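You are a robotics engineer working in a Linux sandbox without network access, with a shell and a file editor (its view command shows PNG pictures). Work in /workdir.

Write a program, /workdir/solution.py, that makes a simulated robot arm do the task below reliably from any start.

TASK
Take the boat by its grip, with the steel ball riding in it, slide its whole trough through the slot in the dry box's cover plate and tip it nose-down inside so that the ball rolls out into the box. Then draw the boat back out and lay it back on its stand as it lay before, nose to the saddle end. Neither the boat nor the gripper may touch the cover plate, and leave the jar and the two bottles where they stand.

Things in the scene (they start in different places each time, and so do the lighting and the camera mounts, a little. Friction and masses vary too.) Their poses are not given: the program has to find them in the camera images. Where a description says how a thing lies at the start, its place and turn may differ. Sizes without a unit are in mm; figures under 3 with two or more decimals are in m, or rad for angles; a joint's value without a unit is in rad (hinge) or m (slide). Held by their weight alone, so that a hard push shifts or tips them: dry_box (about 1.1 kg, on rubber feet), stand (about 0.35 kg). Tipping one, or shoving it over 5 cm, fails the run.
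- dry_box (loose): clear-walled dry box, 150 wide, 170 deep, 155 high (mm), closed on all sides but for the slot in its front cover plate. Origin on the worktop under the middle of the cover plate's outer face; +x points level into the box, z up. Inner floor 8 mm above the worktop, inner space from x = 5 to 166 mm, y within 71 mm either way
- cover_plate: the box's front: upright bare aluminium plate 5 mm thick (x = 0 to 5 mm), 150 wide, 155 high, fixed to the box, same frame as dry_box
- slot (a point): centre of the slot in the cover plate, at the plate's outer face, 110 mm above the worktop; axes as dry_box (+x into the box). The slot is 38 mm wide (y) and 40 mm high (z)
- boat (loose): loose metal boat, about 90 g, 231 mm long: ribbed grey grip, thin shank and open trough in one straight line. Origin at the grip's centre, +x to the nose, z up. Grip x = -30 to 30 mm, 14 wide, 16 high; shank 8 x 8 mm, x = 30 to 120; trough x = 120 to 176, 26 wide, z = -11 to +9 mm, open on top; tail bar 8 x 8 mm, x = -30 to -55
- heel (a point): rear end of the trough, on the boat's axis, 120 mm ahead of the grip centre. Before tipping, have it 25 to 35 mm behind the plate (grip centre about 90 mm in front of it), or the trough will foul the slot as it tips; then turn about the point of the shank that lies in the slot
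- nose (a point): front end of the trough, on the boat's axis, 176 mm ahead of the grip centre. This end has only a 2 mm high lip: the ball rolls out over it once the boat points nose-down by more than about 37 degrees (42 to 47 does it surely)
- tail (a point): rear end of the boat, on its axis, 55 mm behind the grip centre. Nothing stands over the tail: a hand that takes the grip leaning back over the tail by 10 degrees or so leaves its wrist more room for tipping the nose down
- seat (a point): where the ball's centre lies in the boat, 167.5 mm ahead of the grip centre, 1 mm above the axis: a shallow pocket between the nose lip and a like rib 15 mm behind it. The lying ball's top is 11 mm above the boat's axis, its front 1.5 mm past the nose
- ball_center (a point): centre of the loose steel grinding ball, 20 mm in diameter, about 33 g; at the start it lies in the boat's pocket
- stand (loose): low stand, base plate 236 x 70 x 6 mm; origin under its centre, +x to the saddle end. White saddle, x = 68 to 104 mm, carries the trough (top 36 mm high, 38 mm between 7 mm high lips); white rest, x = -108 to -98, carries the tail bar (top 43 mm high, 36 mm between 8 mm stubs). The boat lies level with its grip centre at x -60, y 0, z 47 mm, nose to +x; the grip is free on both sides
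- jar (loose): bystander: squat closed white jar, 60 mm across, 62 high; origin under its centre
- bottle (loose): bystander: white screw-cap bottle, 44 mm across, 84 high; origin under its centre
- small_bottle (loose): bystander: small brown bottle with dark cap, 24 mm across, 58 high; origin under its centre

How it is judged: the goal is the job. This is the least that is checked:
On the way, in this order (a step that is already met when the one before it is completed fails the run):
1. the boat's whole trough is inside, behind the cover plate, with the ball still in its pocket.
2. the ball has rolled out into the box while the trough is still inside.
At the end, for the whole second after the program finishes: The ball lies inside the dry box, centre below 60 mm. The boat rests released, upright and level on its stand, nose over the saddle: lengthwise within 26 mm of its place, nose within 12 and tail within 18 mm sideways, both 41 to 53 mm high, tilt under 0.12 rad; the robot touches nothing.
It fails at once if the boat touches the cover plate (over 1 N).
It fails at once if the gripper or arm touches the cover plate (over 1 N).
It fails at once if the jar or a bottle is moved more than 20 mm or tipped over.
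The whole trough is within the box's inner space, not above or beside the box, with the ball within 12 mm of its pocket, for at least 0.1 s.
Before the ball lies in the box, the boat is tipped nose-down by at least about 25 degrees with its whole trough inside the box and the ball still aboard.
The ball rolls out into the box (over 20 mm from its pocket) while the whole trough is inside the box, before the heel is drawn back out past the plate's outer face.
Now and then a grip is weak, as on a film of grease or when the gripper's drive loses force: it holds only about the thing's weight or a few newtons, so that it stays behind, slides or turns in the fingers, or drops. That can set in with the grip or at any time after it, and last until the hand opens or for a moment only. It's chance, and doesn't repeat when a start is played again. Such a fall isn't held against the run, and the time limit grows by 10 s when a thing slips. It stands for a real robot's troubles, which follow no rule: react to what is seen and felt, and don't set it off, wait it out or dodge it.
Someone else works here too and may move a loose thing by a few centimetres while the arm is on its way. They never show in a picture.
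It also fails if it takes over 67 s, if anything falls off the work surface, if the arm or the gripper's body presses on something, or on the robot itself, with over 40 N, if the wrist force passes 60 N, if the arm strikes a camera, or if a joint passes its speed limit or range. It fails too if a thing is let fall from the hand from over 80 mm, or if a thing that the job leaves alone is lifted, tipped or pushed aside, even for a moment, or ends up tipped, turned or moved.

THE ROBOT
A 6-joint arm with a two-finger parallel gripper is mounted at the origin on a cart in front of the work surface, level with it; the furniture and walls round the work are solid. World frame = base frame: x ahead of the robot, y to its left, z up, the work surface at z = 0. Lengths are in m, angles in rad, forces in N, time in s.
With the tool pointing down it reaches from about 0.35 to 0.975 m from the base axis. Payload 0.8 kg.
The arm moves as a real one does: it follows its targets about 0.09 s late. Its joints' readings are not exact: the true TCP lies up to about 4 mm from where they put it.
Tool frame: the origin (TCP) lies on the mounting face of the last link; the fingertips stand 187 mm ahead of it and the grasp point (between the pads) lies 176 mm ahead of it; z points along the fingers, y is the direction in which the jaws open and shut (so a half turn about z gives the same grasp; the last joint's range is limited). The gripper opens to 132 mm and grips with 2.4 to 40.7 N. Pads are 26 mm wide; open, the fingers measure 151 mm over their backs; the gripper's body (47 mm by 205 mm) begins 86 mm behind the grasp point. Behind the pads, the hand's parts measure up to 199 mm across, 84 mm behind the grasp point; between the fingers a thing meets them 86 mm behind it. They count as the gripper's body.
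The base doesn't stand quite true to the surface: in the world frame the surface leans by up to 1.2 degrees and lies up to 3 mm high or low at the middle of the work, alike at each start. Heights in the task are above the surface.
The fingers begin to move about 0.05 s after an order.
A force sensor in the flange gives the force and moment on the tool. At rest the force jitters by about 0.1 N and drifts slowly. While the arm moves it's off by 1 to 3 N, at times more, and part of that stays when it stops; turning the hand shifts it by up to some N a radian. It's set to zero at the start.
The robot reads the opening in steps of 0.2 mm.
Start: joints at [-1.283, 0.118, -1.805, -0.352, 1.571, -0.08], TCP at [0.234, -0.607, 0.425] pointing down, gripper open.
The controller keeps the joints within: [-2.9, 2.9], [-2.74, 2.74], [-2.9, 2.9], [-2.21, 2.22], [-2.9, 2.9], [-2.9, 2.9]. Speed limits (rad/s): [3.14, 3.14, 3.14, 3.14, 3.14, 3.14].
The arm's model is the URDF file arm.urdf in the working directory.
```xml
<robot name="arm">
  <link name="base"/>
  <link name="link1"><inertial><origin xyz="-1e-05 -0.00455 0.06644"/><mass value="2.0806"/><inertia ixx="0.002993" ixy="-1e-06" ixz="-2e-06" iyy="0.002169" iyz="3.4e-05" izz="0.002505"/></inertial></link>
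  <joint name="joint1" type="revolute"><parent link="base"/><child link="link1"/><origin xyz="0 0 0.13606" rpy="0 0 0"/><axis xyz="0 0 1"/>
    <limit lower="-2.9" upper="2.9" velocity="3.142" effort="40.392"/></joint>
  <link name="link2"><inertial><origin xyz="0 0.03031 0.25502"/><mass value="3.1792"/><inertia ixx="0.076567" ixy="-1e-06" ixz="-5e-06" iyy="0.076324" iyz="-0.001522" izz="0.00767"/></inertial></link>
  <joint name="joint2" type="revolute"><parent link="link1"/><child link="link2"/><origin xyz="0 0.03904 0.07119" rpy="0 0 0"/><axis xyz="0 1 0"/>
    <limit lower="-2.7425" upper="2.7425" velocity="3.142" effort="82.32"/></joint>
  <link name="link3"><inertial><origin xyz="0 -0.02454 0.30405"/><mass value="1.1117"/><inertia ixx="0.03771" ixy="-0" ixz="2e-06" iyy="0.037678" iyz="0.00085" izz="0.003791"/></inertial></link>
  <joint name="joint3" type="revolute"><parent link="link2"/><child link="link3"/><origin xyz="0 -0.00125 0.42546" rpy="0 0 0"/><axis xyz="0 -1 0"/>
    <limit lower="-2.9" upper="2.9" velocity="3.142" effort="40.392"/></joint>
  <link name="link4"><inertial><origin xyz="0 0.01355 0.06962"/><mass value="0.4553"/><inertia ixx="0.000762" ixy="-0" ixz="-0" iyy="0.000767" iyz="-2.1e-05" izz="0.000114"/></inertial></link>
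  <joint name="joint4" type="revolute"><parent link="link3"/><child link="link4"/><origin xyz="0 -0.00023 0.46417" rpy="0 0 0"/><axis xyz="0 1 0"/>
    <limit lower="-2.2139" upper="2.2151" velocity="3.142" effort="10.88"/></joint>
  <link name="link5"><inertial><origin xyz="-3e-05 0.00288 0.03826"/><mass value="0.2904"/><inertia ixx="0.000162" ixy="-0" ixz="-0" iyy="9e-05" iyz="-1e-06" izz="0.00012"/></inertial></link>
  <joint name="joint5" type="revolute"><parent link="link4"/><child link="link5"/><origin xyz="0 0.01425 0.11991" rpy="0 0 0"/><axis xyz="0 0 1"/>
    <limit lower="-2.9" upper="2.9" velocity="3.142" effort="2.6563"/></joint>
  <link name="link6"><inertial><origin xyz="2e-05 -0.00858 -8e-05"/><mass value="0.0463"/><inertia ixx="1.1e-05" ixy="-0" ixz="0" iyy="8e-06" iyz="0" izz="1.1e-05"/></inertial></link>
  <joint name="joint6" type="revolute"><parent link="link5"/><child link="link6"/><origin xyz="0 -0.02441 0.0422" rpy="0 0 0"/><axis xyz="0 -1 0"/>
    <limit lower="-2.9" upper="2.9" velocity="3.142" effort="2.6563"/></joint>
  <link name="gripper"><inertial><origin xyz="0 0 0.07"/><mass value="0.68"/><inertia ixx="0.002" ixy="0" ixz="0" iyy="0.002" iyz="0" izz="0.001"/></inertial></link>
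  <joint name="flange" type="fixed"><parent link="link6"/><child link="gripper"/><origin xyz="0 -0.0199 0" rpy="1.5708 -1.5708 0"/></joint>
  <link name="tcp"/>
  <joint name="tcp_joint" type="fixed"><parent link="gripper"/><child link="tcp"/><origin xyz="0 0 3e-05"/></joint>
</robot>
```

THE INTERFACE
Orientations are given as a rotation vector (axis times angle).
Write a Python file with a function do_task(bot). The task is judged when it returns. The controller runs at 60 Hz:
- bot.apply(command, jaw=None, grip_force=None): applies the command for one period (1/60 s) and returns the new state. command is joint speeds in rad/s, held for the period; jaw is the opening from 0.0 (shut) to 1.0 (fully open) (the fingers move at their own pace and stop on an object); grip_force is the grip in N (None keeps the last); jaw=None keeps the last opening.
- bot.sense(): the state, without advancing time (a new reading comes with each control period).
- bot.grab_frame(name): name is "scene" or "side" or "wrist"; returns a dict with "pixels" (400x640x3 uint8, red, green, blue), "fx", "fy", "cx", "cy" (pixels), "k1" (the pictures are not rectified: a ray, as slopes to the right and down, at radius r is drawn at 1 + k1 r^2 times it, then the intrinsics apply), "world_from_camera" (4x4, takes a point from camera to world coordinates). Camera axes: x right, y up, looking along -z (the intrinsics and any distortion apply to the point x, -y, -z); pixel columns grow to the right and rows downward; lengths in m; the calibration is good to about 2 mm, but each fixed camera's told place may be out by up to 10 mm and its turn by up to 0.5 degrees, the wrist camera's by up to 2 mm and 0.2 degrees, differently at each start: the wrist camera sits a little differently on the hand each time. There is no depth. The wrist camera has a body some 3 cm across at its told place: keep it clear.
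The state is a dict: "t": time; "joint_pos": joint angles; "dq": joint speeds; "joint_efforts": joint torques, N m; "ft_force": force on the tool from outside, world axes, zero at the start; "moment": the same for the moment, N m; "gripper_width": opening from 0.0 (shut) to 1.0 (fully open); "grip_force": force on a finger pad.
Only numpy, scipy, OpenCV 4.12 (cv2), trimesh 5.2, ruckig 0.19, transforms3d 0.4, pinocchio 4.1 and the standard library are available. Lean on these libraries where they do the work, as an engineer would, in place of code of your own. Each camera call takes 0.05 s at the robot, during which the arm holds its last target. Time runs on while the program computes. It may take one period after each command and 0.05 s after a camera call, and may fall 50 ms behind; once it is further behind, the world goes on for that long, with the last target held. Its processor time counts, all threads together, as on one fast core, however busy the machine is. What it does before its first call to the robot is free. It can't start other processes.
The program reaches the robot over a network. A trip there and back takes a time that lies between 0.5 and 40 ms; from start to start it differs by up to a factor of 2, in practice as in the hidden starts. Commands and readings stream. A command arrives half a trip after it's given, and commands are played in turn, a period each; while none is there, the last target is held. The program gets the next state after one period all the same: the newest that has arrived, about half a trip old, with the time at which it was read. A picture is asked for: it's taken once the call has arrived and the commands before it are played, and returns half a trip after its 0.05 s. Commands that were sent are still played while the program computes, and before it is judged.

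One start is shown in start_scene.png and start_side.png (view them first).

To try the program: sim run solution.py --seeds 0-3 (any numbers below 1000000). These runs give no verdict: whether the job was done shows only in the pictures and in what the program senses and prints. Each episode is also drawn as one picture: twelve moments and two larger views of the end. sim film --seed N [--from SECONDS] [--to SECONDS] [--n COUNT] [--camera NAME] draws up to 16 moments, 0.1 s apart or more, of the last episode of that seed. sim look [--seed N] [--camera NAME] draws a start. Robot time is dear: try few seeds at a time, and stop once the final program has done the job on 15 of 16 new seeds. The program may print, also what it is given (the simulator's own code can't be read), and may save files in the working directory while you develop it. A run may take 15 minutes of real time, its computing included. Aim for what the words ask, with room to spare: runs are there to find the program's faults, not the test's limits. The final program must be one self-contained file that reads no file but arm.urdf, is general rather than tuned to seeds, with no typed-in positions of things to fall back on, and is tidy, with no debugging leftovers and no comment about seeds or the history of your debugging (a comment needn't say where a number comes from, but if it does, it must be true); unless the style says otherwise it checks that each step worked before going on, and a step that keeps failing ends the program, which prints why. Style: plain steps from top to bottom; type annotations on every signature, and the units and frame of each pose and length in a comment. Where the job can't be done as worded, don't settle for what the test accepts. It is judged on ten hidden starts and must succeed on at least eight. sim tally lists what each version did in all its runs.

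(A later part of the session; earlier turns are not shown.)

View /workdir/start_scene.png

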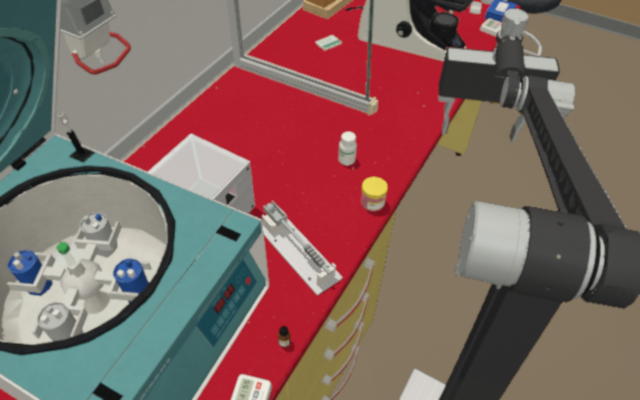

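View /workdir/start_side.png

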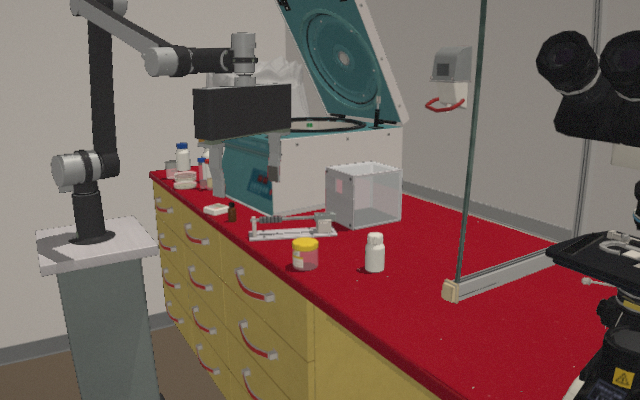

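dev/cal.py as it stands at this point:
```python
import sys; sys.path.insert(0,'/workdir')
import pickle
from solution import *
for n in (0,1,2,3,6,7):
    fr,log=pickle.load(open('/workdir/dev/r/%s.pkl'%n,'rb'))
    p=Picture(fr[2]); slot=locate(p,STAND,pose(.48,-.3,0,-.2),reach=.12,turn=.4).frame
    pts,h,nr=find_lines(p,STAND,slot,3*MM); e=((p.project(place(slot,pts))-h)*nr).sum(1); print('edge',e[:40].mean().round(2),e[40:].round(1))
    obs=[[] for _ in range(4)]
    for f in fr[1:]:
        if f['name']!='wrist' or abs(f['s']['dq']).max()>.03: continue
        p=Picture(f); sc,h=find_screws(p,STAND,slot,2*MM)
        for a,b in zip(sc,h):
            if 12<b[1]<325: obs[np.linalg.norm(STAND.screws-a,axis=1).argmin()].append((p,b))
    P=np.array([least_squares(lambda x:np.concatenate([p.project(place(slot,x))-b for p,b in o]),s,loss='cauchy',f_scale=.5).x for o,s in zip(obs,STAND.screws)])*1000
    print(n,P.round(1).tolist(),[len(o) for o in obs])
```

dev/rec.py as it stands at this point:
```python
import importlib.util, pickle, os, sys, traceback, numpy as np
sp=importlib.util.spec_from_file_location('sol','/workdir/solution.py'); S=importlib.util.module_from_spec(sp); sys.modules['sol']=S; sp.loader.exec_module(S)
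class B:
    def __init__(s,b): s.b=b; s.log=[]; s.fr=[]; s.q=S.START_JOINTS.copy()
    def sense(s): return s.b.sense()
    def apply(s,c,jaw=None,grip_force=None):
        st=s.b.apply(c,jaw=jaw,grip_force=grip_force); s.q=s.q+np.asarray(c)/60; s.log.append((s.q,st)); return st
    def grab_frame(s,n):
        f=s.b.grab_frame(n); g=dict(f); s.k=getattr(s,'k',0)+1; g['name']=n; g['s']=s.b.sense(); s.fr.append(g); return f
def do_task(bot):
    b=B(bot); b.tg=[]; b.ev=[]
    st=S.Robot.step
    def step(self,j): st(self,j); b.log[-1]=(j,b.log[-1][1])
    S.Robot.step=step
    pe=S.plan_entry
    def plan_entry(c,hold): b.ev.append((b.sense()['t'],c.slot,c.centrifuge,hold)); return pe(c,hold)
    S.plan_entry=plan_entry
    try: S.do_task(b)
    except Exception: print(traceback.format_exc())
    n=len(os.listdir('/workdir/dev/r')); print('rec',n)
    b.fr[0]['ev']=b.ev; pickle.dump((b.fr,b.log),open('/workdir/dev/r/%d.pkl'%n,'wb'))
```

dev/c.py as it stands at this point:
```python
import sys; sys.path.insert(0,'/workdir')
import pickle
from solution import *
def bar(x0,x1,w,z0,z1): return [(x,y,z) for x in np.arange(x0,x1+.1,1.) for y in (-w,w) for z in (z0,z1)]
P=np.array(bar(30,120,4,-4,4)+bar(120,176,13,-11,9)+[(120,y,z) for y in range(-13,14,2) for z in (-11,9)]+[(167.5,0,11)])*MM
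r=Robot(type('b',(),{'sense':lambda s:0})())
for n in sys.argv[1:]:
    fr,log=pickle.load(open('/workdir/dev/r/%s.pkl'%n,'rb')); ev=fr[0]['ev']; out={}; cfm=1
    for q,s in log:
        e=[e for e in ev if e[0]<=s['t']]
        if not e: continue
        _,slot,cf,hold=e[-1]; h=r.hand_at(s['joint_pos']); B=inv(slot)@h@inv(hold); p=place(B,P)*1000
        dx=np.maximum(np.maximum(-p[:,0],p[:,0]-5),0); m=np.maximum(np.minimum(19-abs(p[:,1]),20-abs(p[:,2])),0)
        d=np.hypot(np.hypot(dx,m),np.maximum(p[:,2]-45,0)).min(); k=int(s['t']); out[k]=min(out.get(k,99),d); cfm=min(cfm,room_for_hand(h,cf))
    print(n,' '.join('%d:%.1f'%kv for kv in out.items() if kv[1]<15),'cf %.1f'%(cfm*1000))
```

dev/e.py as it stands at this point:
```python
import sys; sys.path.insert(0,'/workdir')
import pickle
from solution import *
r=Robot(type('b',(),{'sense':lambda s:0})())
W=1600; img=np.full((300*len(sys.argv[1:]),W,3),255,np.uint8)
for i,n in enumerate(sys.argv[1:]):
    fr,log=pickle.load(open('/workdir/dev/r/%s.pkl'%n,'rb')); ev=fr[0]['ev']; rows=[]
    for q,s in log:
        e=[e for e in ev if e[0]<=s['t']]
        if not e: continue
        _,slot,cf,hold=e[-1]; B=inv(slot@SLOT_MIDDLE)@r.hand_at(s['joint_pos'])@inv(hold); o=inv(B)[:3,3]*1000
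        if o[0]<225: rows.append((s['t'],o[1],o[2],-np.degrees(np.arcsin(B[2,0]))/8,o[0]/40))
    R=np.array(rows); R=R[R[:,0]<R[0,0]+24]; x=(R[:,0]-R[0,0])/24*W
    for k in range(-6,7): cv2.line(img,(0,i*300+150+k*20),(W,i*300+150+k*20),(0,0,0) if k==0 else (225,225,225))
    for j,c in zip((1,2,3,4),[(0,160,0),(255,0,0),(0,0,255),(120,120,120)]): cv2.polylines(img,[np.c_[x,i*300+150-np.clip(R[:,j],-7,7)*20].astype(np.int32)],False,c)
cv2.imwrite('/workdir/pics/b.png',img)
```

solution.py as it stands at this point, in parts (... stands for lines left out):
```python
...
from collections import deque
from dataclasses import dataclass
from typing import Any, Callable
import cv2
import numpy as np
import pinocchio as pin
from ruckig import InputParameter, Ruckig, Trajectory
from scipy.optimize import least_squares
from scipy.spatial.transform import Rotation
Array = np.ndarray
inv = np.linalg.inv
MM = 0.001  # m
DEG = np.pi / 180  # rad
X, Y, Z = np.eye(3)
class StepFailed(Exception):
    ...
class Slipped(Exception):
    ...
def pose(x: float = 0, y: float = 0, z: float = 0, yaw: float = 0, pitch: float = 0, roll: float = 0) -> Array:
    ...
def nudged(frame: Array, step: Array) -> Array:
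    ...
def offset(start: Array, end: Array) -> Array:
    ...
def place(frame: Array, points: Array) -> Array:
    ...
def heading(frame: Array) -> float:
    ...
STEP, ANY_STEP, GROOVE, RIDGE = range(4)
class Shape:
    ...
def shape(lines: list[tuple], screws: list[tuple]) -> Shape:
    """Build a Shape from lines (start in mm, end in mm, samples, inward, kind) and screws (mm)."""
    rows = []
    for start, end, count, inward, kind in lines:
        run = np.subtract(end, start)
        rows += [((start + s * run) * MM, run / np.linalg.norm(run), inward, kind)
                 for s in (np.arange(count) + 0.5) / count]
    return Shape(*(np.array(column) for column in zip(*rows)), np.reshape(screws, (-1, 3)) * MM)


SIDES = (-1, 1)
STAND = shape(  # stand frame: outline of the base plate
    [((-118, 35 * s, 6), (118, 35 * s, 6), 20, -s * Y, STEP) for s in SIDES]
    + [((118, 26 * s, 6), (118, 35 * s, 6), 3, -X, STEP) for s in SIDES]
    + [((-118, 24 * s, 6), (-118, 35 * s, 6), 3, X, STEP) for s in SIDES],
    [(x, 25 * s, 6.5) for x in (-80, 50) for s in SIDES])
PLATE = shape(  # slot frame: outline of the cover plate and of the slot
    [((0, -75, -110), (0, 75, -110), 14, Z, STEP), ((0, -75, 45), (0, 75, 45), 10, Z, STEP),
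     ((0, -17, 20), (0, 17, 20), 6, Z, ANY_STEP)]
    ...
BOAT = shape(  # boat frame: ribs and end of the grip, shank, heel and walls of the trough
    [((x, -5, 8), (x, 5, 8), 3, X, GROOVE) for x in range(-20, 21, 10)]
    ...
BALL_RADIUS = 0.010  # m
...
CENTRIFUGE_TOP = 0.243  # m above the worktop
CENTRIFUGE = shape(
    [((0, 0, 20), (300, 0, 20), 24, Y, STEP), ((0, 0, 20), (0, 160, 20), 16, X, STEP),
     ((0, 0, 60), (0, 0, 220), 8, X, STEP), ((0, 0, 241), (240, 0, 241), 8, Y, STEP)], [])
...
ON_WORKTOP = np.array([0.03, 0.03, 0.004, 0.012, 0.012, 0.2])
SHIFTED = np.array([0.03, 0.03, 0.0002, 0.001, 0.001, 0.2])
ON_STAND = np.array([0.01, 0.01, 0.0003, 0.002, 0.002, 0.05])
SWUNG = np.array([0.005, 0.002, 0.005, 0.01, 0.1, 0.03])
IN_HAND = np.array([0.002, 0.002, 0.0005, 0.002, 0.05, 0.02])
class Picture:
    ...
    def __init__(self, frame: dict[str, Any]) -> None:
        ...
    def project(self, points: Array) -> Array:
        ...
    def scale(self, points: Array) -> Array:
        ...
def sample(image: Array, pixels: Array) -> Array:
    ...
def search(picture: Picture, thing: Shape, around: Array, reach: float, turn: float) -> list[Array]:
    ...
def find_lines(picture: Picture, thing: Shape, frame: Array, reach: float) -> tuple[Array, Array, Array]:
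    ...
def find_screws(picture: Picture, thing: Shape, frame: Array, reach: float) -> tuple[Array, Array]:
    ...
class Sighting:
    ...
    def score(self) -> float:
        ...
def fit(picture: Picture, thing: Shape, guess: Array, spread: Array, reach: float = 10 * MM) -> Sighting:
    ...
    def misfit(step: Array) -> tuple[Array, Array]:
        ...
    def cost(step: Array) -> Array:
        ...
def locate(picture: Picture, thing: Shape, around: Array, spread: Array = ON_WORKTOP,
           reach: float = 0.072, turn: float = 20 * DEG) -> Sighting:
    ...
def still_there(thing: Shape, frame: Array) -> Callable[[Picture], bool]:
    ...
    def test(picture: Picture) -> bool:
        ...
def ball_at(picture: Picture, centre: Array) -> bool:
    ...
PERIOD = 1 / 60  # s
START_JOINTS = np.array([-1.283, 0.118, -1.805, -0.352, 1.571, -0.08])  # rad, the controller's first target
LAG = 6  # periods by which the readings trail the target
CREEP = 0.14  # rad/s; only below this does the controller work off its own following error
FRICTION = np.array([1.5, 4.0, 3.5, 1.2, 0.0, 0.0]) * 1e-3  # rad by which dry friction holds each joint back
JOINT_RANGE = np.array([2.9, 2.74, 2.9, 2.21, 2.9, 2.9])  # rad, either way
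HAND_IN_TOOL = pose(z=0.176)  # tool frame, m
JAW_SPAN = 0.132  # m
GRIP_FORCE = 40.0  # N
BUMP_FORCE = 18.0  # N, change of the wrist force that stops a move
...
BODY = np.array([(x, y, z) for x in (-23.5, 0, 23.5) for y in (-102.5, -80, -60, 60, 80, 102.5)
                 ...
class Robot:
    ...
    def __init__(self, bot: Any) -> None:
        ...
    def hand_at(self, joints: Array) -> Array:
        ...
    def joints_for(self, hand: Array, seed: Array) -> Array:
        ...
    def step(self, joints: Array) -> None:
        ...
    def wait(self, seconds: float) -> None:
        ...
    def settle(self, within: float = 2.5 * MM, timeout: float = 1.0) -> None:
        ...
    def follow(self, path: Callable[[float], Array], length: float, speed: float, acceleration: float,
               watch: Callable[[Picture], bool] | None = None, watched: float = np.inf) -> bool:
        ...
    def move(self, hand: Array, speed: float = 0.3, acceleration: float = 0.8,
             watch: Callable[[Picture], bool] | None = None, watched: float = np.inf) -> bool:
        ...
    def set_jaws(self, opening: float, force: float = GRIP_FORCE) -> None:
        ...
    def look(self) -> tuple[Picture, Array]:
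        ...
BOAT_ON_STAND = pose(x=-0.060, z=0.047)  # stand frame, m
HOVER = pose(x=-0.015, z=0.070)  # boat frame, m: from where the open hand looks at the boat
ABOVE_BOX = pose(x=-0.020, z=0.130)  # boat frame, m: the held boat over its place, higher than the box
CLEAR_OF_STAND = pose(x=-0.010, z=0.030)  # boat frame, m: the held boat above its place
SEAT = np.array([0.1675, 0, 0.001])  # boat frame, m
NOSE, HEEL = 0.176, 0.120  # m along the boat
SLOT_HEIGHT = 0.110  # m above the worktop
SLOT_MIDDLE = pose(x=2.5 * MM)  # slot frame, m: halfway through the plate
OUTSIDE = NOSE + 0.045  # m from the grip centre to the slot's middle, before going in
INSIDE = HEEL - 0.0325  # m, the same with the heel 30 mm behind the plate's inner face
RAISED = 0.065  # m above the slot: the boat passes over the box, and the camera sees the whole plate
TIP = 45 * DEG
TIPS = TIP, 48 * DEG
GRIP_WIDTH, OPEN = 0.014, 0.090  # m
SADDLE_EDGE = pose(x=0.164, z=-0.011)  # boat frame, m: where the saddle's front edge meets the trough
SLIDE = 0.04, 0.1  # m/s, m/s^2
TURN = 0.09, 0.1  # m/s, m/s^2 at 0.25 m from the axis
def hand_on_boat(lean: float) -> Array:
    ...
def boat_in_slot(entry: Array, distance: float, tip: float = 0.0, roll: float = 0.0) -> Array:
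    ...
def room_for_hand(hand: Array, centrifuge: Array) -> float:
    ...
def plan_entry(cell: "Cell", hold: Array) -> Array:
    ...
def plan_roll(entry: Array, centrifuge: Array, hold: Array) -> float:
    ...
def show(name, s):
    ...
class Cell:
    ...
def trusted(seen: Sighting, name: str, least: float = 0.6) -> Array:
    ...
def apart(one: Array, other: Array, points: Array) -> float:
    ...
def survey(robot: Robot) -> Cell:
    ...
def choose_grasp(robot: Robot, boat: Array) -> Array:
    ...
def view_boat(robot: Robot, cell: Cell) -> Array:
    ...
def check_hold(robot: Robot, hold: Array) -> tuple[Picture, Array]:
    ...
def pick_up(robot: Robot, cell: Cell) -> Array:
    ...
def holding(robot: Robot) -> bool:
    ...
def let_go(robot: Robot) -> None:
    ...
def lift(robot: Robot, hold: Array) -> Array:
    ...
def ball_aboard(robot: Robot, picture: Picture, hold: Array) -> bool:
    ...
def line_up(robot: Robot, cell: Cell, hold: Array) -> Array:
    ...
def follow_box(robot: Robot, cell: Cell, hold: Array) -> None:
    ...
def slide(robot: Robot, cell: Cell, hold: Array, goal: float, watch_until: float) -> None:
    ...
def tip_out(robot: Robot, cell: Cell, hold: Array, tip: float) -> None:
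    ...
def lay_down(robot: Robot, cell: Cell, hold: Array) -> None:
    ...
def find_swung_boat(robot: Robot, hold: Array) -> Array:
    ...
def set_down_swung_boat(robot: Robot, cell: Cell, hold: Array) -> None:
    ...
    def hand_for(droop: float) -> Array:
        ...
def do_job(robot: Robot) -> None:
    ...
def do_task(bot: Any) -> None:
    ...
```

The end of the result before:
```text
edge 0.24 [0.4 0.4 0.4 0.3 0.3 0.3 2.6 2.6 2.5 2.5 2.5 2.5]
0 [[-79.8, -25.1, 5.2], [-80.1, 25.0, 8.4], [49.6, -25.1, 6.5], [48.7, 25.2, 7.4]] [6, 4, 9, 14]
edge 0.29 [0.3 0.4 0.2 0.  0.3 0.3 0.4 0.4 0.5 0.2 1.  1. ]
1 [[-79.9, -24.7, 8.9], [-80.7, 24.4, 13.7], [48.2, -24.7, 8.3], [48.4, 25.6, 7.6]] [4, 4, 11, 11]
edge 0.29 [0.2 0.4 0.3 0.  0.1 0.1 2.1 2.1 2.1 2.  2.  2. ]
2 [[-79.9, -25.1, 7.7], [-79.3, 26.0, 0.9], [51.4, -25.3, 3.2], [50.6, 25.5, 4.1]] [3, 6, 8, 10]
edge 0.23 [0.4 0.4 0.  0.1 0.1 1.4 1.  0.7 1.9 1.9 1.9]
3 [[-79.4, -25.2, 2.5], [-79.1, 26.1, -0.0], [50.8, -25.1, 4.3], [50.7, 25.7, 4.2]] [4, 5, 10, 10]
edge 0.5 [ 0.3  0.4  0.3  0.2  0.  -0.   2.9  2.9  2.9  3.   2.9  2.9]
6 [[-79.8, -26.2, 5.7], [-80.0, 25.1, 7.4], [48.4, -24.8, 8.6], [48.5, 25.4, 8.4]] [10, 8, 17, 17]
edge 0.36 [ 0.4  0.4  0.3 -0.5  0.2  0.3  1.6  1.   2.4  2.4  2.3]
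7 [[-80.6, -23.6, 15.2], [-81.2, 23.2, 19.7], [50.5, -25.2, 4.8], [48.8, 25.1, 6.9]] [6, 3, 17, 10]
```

```bash
cd /workdir; cat > dev/cal.py <<'E'
import sys; sys.path.insert(0,'/workdir')
import pickle, copy
from solution import *
ED=copy.deepcopy(STAND); ED.screws=ED.screws[:0]
for n in (0,1,2,3,6,7):
    fr,log=pickle.load(open('/workdir/dev/r/%s.pkl'%n,'rb'))
    p=Picture(fr[2]); T=locate(p,STAND,pose(.48,-.3,0,-.2),reach=.12,turn=.4).frame
    s=fit(p,ED,pose(*T[:2,3],yaw=heading(T)),np.array([.03,.03,.004,.002,.002,.2]),6*MM); show('e',s)
    sc,h=find_screws(p,STAND,s.frame,4*MM)
    print([ (least_squares(lambda x:p.project(place(s.frame,np.r_[x,.0065]))-b,a[:2]).x*1000).round(1).tolist() for a,b in zip(sc,h)])
E
python3 dev/cal.py
```

```text
e [ 493.7 -311.9    0.7] [-2.087e+01 -1.000e-02 -0.000e+00] 1.0 0
[[-77.8, -24.8], [-77.8, 25.2], [50.4, -24.8], [50.2, 25.3]]
e [ 466.8 -296.3    0.6] [-2.42  0.02 -0.  ] 1.0 0
[[-78.7, -24.9], [-78.9, 25.4], [49.7, -24.7], [49.3, 25.5]]
e [ 496.1 -231.6    3. ] [-1.644e+01  1.000e-02 -0.000e+00] 1.0 0
[[-78.0, -25.1], [-78.0, 25.1], [50.1, -24.9], [49.9, 25.1]]
e [ 459.8 -346.2    2.3] [-24.78   0.    -0.  ] 0.96 0
[[-78.0, -25.4], [-78.4, 25.3], [49.9, -24.8], [49.8, 25.3]]
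e [ 490.6 -380.9    0.6] [-1.8   0.01 -0.  ] 1.0 0
[[-77.4, -24.4], [-77.7, 25.2], [50.3, -24.6], [50.1, 25.4]]
e [ 460.  -291.     0.8] [-2.238e+01  1.000e-02 -0.000e+00] 0.94 0
[[-77.8, -25.0], [-77.9, 24.7], [50.3, -24.8], [49.8, 24.7]]
```

```bash
cd /workdir; sed -i 's/for x in (-80, 50)/for x in (-78, 50)/' solution.py; sim run dev/rec.py --seeds 8-9; sim run dev/rec.py --seeds 5-6;  cd dev; python3 c.py 9 10 11 12; python3 e.py 9 10 11 12
```

View /workdir/pics/b.png

```text
seed 8: stopped at 37.01 s: the program stopped with an error, or used up its computing time (37.01 s, 1.0 s of it while the program computed)
  peaks (forces smoothed over 0.04 s; joint_speed as a share of its limit): {'wrist_N': 2.35, 'joint_speed': 0.37}; upsets: ['dry_box was moved 16 mm at 13.9 s']
  printed:
    Traceback (most recent call last):
      File "/workdir/dev/rec.py", line 21, in do_task
        b.fr[0]['ev']=b.ev; pickle.dump((b.fr,b.log),open('/workdir/dev/r/%d.pkl'%n,'wb'))
                            ~~~~~~~~~~~^^^^^^^^^^^^^^^^^^^^^^^^^^^^^^^^^^^^^^^^^^^^^^^^^^^
    OSError: [Errno 27] File too large
    stand [ 517.1 -238.6    2.3] [-15.16  -0.3   -0.42] 0.71 3
    cover plate [ 659.8 -285.1  111.1] [-5.64  0.04 -0.38] 1.0 4
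    centrifuge [ 4.856e+02 -1.631e+02  2.000e-01] [ 3.47 -0.03 -0.3 ] 0.89 0
    stand [ 506.  -237.2    1.7] [-15.4    0.17  -0.07] 1.0 4
    boat [ 446.7 -220.1   48.9] [-15.86   0.19  -0.07] 0.94 0
    lean 36.0
      hold t=6.6 0.88 1.2
      hold t=8.9 0.97 0.3
    cover plate [ 659.7 -285.1  110.9] [-5.81  0.03 -0.55] 0.88 4
      hold t=10.3 0.96 0.2
      ball [-22.  85. 127.  57.] 4.2 32.2
       w []
       w []
    cover plate [ 643.9 -287.3  110.9] [-5.83  0.03 -0.54] 0.82 4
    roll 0.0 heading -1.825997345376209
      hold t=29.3 0.9 1.5
      ball [   9.  -55. -115.  242.] 25.4 33.2
      hold t=31.2 0.96 2.0
      hold t=32.5 0.96 1.8
    stand [ 505.8 -237.1    1.8] [-15.41   0.17  -0.07] 0.83 2
    stand [ 506.  -237.2    2. ] [-15.38   0.21  -0.17] 1.0 4
    boat [ 448.9 -220.6   49.1] [-15.5    0.23  -0.17] 0.94 0
    final [-59.6   0.8  46.9] [-0.12  0.03  0.  ] 0 0
    rec 9
seed 9: stopped at 47.77 s: the program stopped with an error, or used up its computing time (47.77 s, 1.44 s of it while the program computed)
  peaks (forces smoothed over 0.04 s; joint_speed as a share of its limit): {'wrist_N': 2.15, 'joint_speed': 0.4}; upsets: ['dry_box was moved 22 mm at 20.1 s']
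  printed:
    Traceback (most recent call last):
      File "/workdir/dev/rec.py", line 21, in do_task
        b.fr[0]['ev']=b.ev; pickle.dump((b.fr,b.log),open('/workdir/dev/r/%d.pkl'%n,'wb'))
                            ~~~~~~~~~~~^^^^^^^^^^^^^^^^^^^^^^^^^^^^^^^^^^^^^^^^^^^^^^^^^^^
    OSError: [Errno 27] File too large
    stand [ 496.2 -256.5    1.1] [ 0.35  0.05 -0.18] 0.58 1
    cover plate [ 698.5 -310.9  112.7] [-5.85 -0.24 -0.47] 1.0 4
    centrifuge [ 4.866e+02 -1.651e+02  4.000e-01] [ 3.62 -0.1  -0.4 ] 0.98 0
    stand [ 502.1 -270.6    1.6] [ 0.29 -0.19 -0.33] 1.0 4
    boat [ 440.3 -271.1   48.3] [-0.15 -0.16 -0.33] 0.9 0
    lean 38.0
      hold t=6.7 0.9 4.0
    slipped 6.6917
    boat in the hand [ 439.7 -272.1   62.1] [-0.02  0.12 -0.49] 0.94 0
    swing 0.15402682477137317 [-5.39413469  1.17837343  1.22843373] [  2.2692812    1.42308531 -13.25735288]
    stand [ 502.1 -270.6    1.7] [ 0.32 -0.15 -0.4 ] 1.0 4
    boat [ 442.8 -271.7   48.5] [-0.27 -0.14 -0.4 ] 0.88 0
    lean 38.0
      hold t=13.2 0.93 1.6
      hold t=15.4 0.97 0.4
    cover plate [ 697.9 -310.2  112.2] [-5.86 -0.29 -0.47] 0.88 4
      hold t=16.8 0.93 0.2
      ball [-13.  86.  54. 112.] 3.7 30.6
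       w []
       w []
    cover plate [ 708.1 -328.9  112.4] [-5.78 -0.28 -0.47] 0.61 2
    roll 0.0 heading -5.776127454425197
      hold t=39.9 0.96 1.0
      ball [  3. -56. -87. 222.] 21.3 29.6
      hold t=41.9 0.93 0.7
      hold t=43.3 0.88 1.0
    stand [ 501.7 -270.5    1.6] [ 0.3  -0.15 -0.41] 0.83 2
    stand [ 502.1 -270.6    1.7] [ 0.31 -0.11 -0.33] 1.0 4
    boat [ 442.4 -270.6   48.6] [ 0.14 -0.11 -0.32] 0.9 0
    final [-59.6   0.1  47. ] [-0.18 -0.    0.  ] 0 0
    rec 10
seed 8 drawn, picture: /workdir/pics/film_23_8.png
seed 9 drawn, picture: /workdir/pics/film_23_9.png
2 run
seed 5: stopped at 38.68 s: the program stopped with an error, or used up its computing time (38.68 s, 0.92 s of it while the program computed)
  peaks (forces smoothed over 0.04 s; joint_speed as a share of its limit): {'wrist_N': 2.01, 'joint_speed': 0.38}
  printed:
    Traceback (most recent call last):
      File "/workdir/dev/rec.py", line 21, in do_task
        b.fr[0]['ev']=b.ev; pickle.dump((b.fr,b.log),open('/workdir/dev/r/%d.pkl'%n,'wb'))
                            ~~~~~~~~~~~^^^^^^^^^^^^^^^^^^^^^^^^^^^^^^^^^^^^^^^^^^^^^^^^^^^
    OSError: [Errno 27] File too large
    stand [ 466. -342.    2.] [-23.87  -0.1   -0.49] 0.88 4
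    cover plate [ 629.7 -263.   111.4] [-15.91  -0.16  -0.54] 0.86 4
    centrifuge [ 486.6 -165.8    1.6] [ 3.67  0.25 -0.34] 0.86 0
    stand [ 459.7 -346.1    2.4] [-2.477e+01 -2.000e-02 -6.000e-02] 0.92 4
    boat [ 404.5 -318.1   49.3] [-2.471e+01  1.000e-02 -6.000e-02] 0.93 0
    lean 38.0
      hold t=6.3 0.83 2.4
      hold t=8.9 0.97 0.2
    cover plate [ 630.2 -262.1  111. ] [-15.83  -0.03  -0.55] 0.73 4
      hold t=10.3 0.97 0.3
      ball [-12. 102. 111.  55.] 4.0 36.5
    roll 4.0 heading 6.173771261724042
      hold t=30.6 0.96 0.9
      ball [   7.  -63. -167.  286.] 32.6 41.4
      hold t=32.9 0.89 0.9
      hold t=34.2 0.85 0.9
    stand [ 459.6 -346.     2.4] [-2.473e+01 -2.000e-02 -6.000e-02] 0.9 2
    stand [ 459.7 -346.1    2.5] [-2.473e+01  2.000e-02 -2.000e-01] 0.96 4
    boat [ 405.4 -321.5   49.5] [-24.67   0.04  -0.2 ] 0.9 0
    final [-59.7  -0.5  47. ] [ 0.07  0.01 -0.  ] 0 0
    rec 11
seed 6: stopped at 51.27 s: the program stopped with an error, or used up its computing time (51.27 s, 1.86 s of it while the program computed)
  peaks (forces smoothed over 0.04 s; joint_speed as a share of its limit): {'wrist_N': 2.33, 'joint_speed': 0.38}
  printed:
    Traceback (most recent call last):
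      File "/workdir/dev/rec.py", line 21, in do_task
        b.fr[0]['ev']=b.ev; pickle.dump((b.fr,b.log),open('/workdir/dev/r/%d.pkl'%n,'wb'))
                            ~~~~~~~~~~~^^^^^^^^^^^^^^^^^^^^^^^^^^^^^^^^^^^^^^^^^^^^^^^^^^^
    OSError: [Errno 27] File too large
    stand [ 506.6 -224.6    2.1] [-16.35  -0.21  -0.2 ] 0.73 2
    cover plate [ 645.9 -257.4  111.9] [-13.75  -0.02  -0.41] 1.0 4
    centrifuge [ 4.851e+02 -1.639e+02 -1.000e-01] [ 3.65 -0.25 -0.33] 0.96 0
    stand [ 496.1 -231.6    3.1] [-16.43   0.2   -0.14] 1.0 4
    boat [ 438.8 -216.4   50.3] [-16.17   0.22  -0.14] 0.86 0
    lean 36.0
      hold t=6.7 0.85 8.3
    slipped 6.675
    boat in the hand [ 438.2 -217.5   58.3] [-16.29   0.85  -0.05] 0.88 0
    swing 0.5325842519088095 [-5.70906568  1.20883939  6.94535985] [ 0.68906497  2.943288   -6.43494286]
    stand [ 496.1 -231.6    3. ] [-16.44   0.1   -0.16] 1.0 4
    boat [ 438.8 -215.2   50. ] [-16.5    0.14  -0.15] 0.86 0
    lean 36.0
      hold t=13.2 0.32 4.0
    slipped 13.15
    boat in the hand [ 438.  -216.6   49.3] [-16.5    0.07  -0.13] 0.88 0
    swing 0.0 [-5.55681869  1.5759297  15.71856873] [0.69189559 2.00050647 0.79810313]
    stand [ 496.  -231.6    3.2] [-16.43   0.1   -0.2 ] 1.0 4
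    boat [ 438.7 -215.2   50.2] [-17.02   0.13  -0.2 ] 0.9 0
    lean 36.0
      hold t=19.1 0.88 1.6
      hold t=21.5 0.93 0.6
    cover plate [ 645.7 -258.1  111.8] [-13.86  -0.09  -0.54] 0.79 4
      hold t=23.0 0.85 0.7
      ball [-19.  81.  88.  83.] 2.4 29.6
    roll 4.0 heading 7.142526945141662
      hold t=43.3 0.85 1.2
      ball [  0. -75. -79. 207.] 21.7 34.2
      hold t=45.4 0.92 0.9
      hold t=46.8 0.88 1.5
    stand [ 495.7 -231.5    3.1] [-16.43   0.1   -0.21] 0.83 2
    stand [ 496.1 -231.6    3. ] [-16.42   0.11  -0.18] 1.0 4
    boat [ 439.1 -214.    50. ] [-16.43   0.13  -0.18] 0.9 0
    final [-59.8   0.7  47. ] [-0.02  0.02  0.  ] 0 0
    rec 12
seed 5 drawn, picture: /workdir/pics/film_25_5.png
seed 6 drawn, picture: /workdir/pics/film_25_6.png
2 run
Traceback (most recent call last):
  File "/workdir/dev/c.py", line 8, in <module>
    fr,log=pickle.load(open('/workdir/dev/r/%s.pkl'%n,'rb')); ev=fr[0]['ev']; out={}; cfm=1
           ~~~~~~~~~~~^^^^^^^^^^^^^^^^^^^^^^^^^^^^^^^^^^^^^^
_pickle.UnpicklingError: pickle data was truncated
Traceback (most recent call last):
  File "/workdir/dev/e.py", line 7, in <module>
    fr,log=pickle.load(open('/workdir/dev/r/%s.pkl'%n,'rb')); ev=fr[0]['ev']; rows=[]
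           ~~~~~~~~~~~^^^^^^^^^^^^^^^^^^^^^^^^^^^^^^^^^^^^^^
_pickle.UnpicklingError: pickle data was truncated
```

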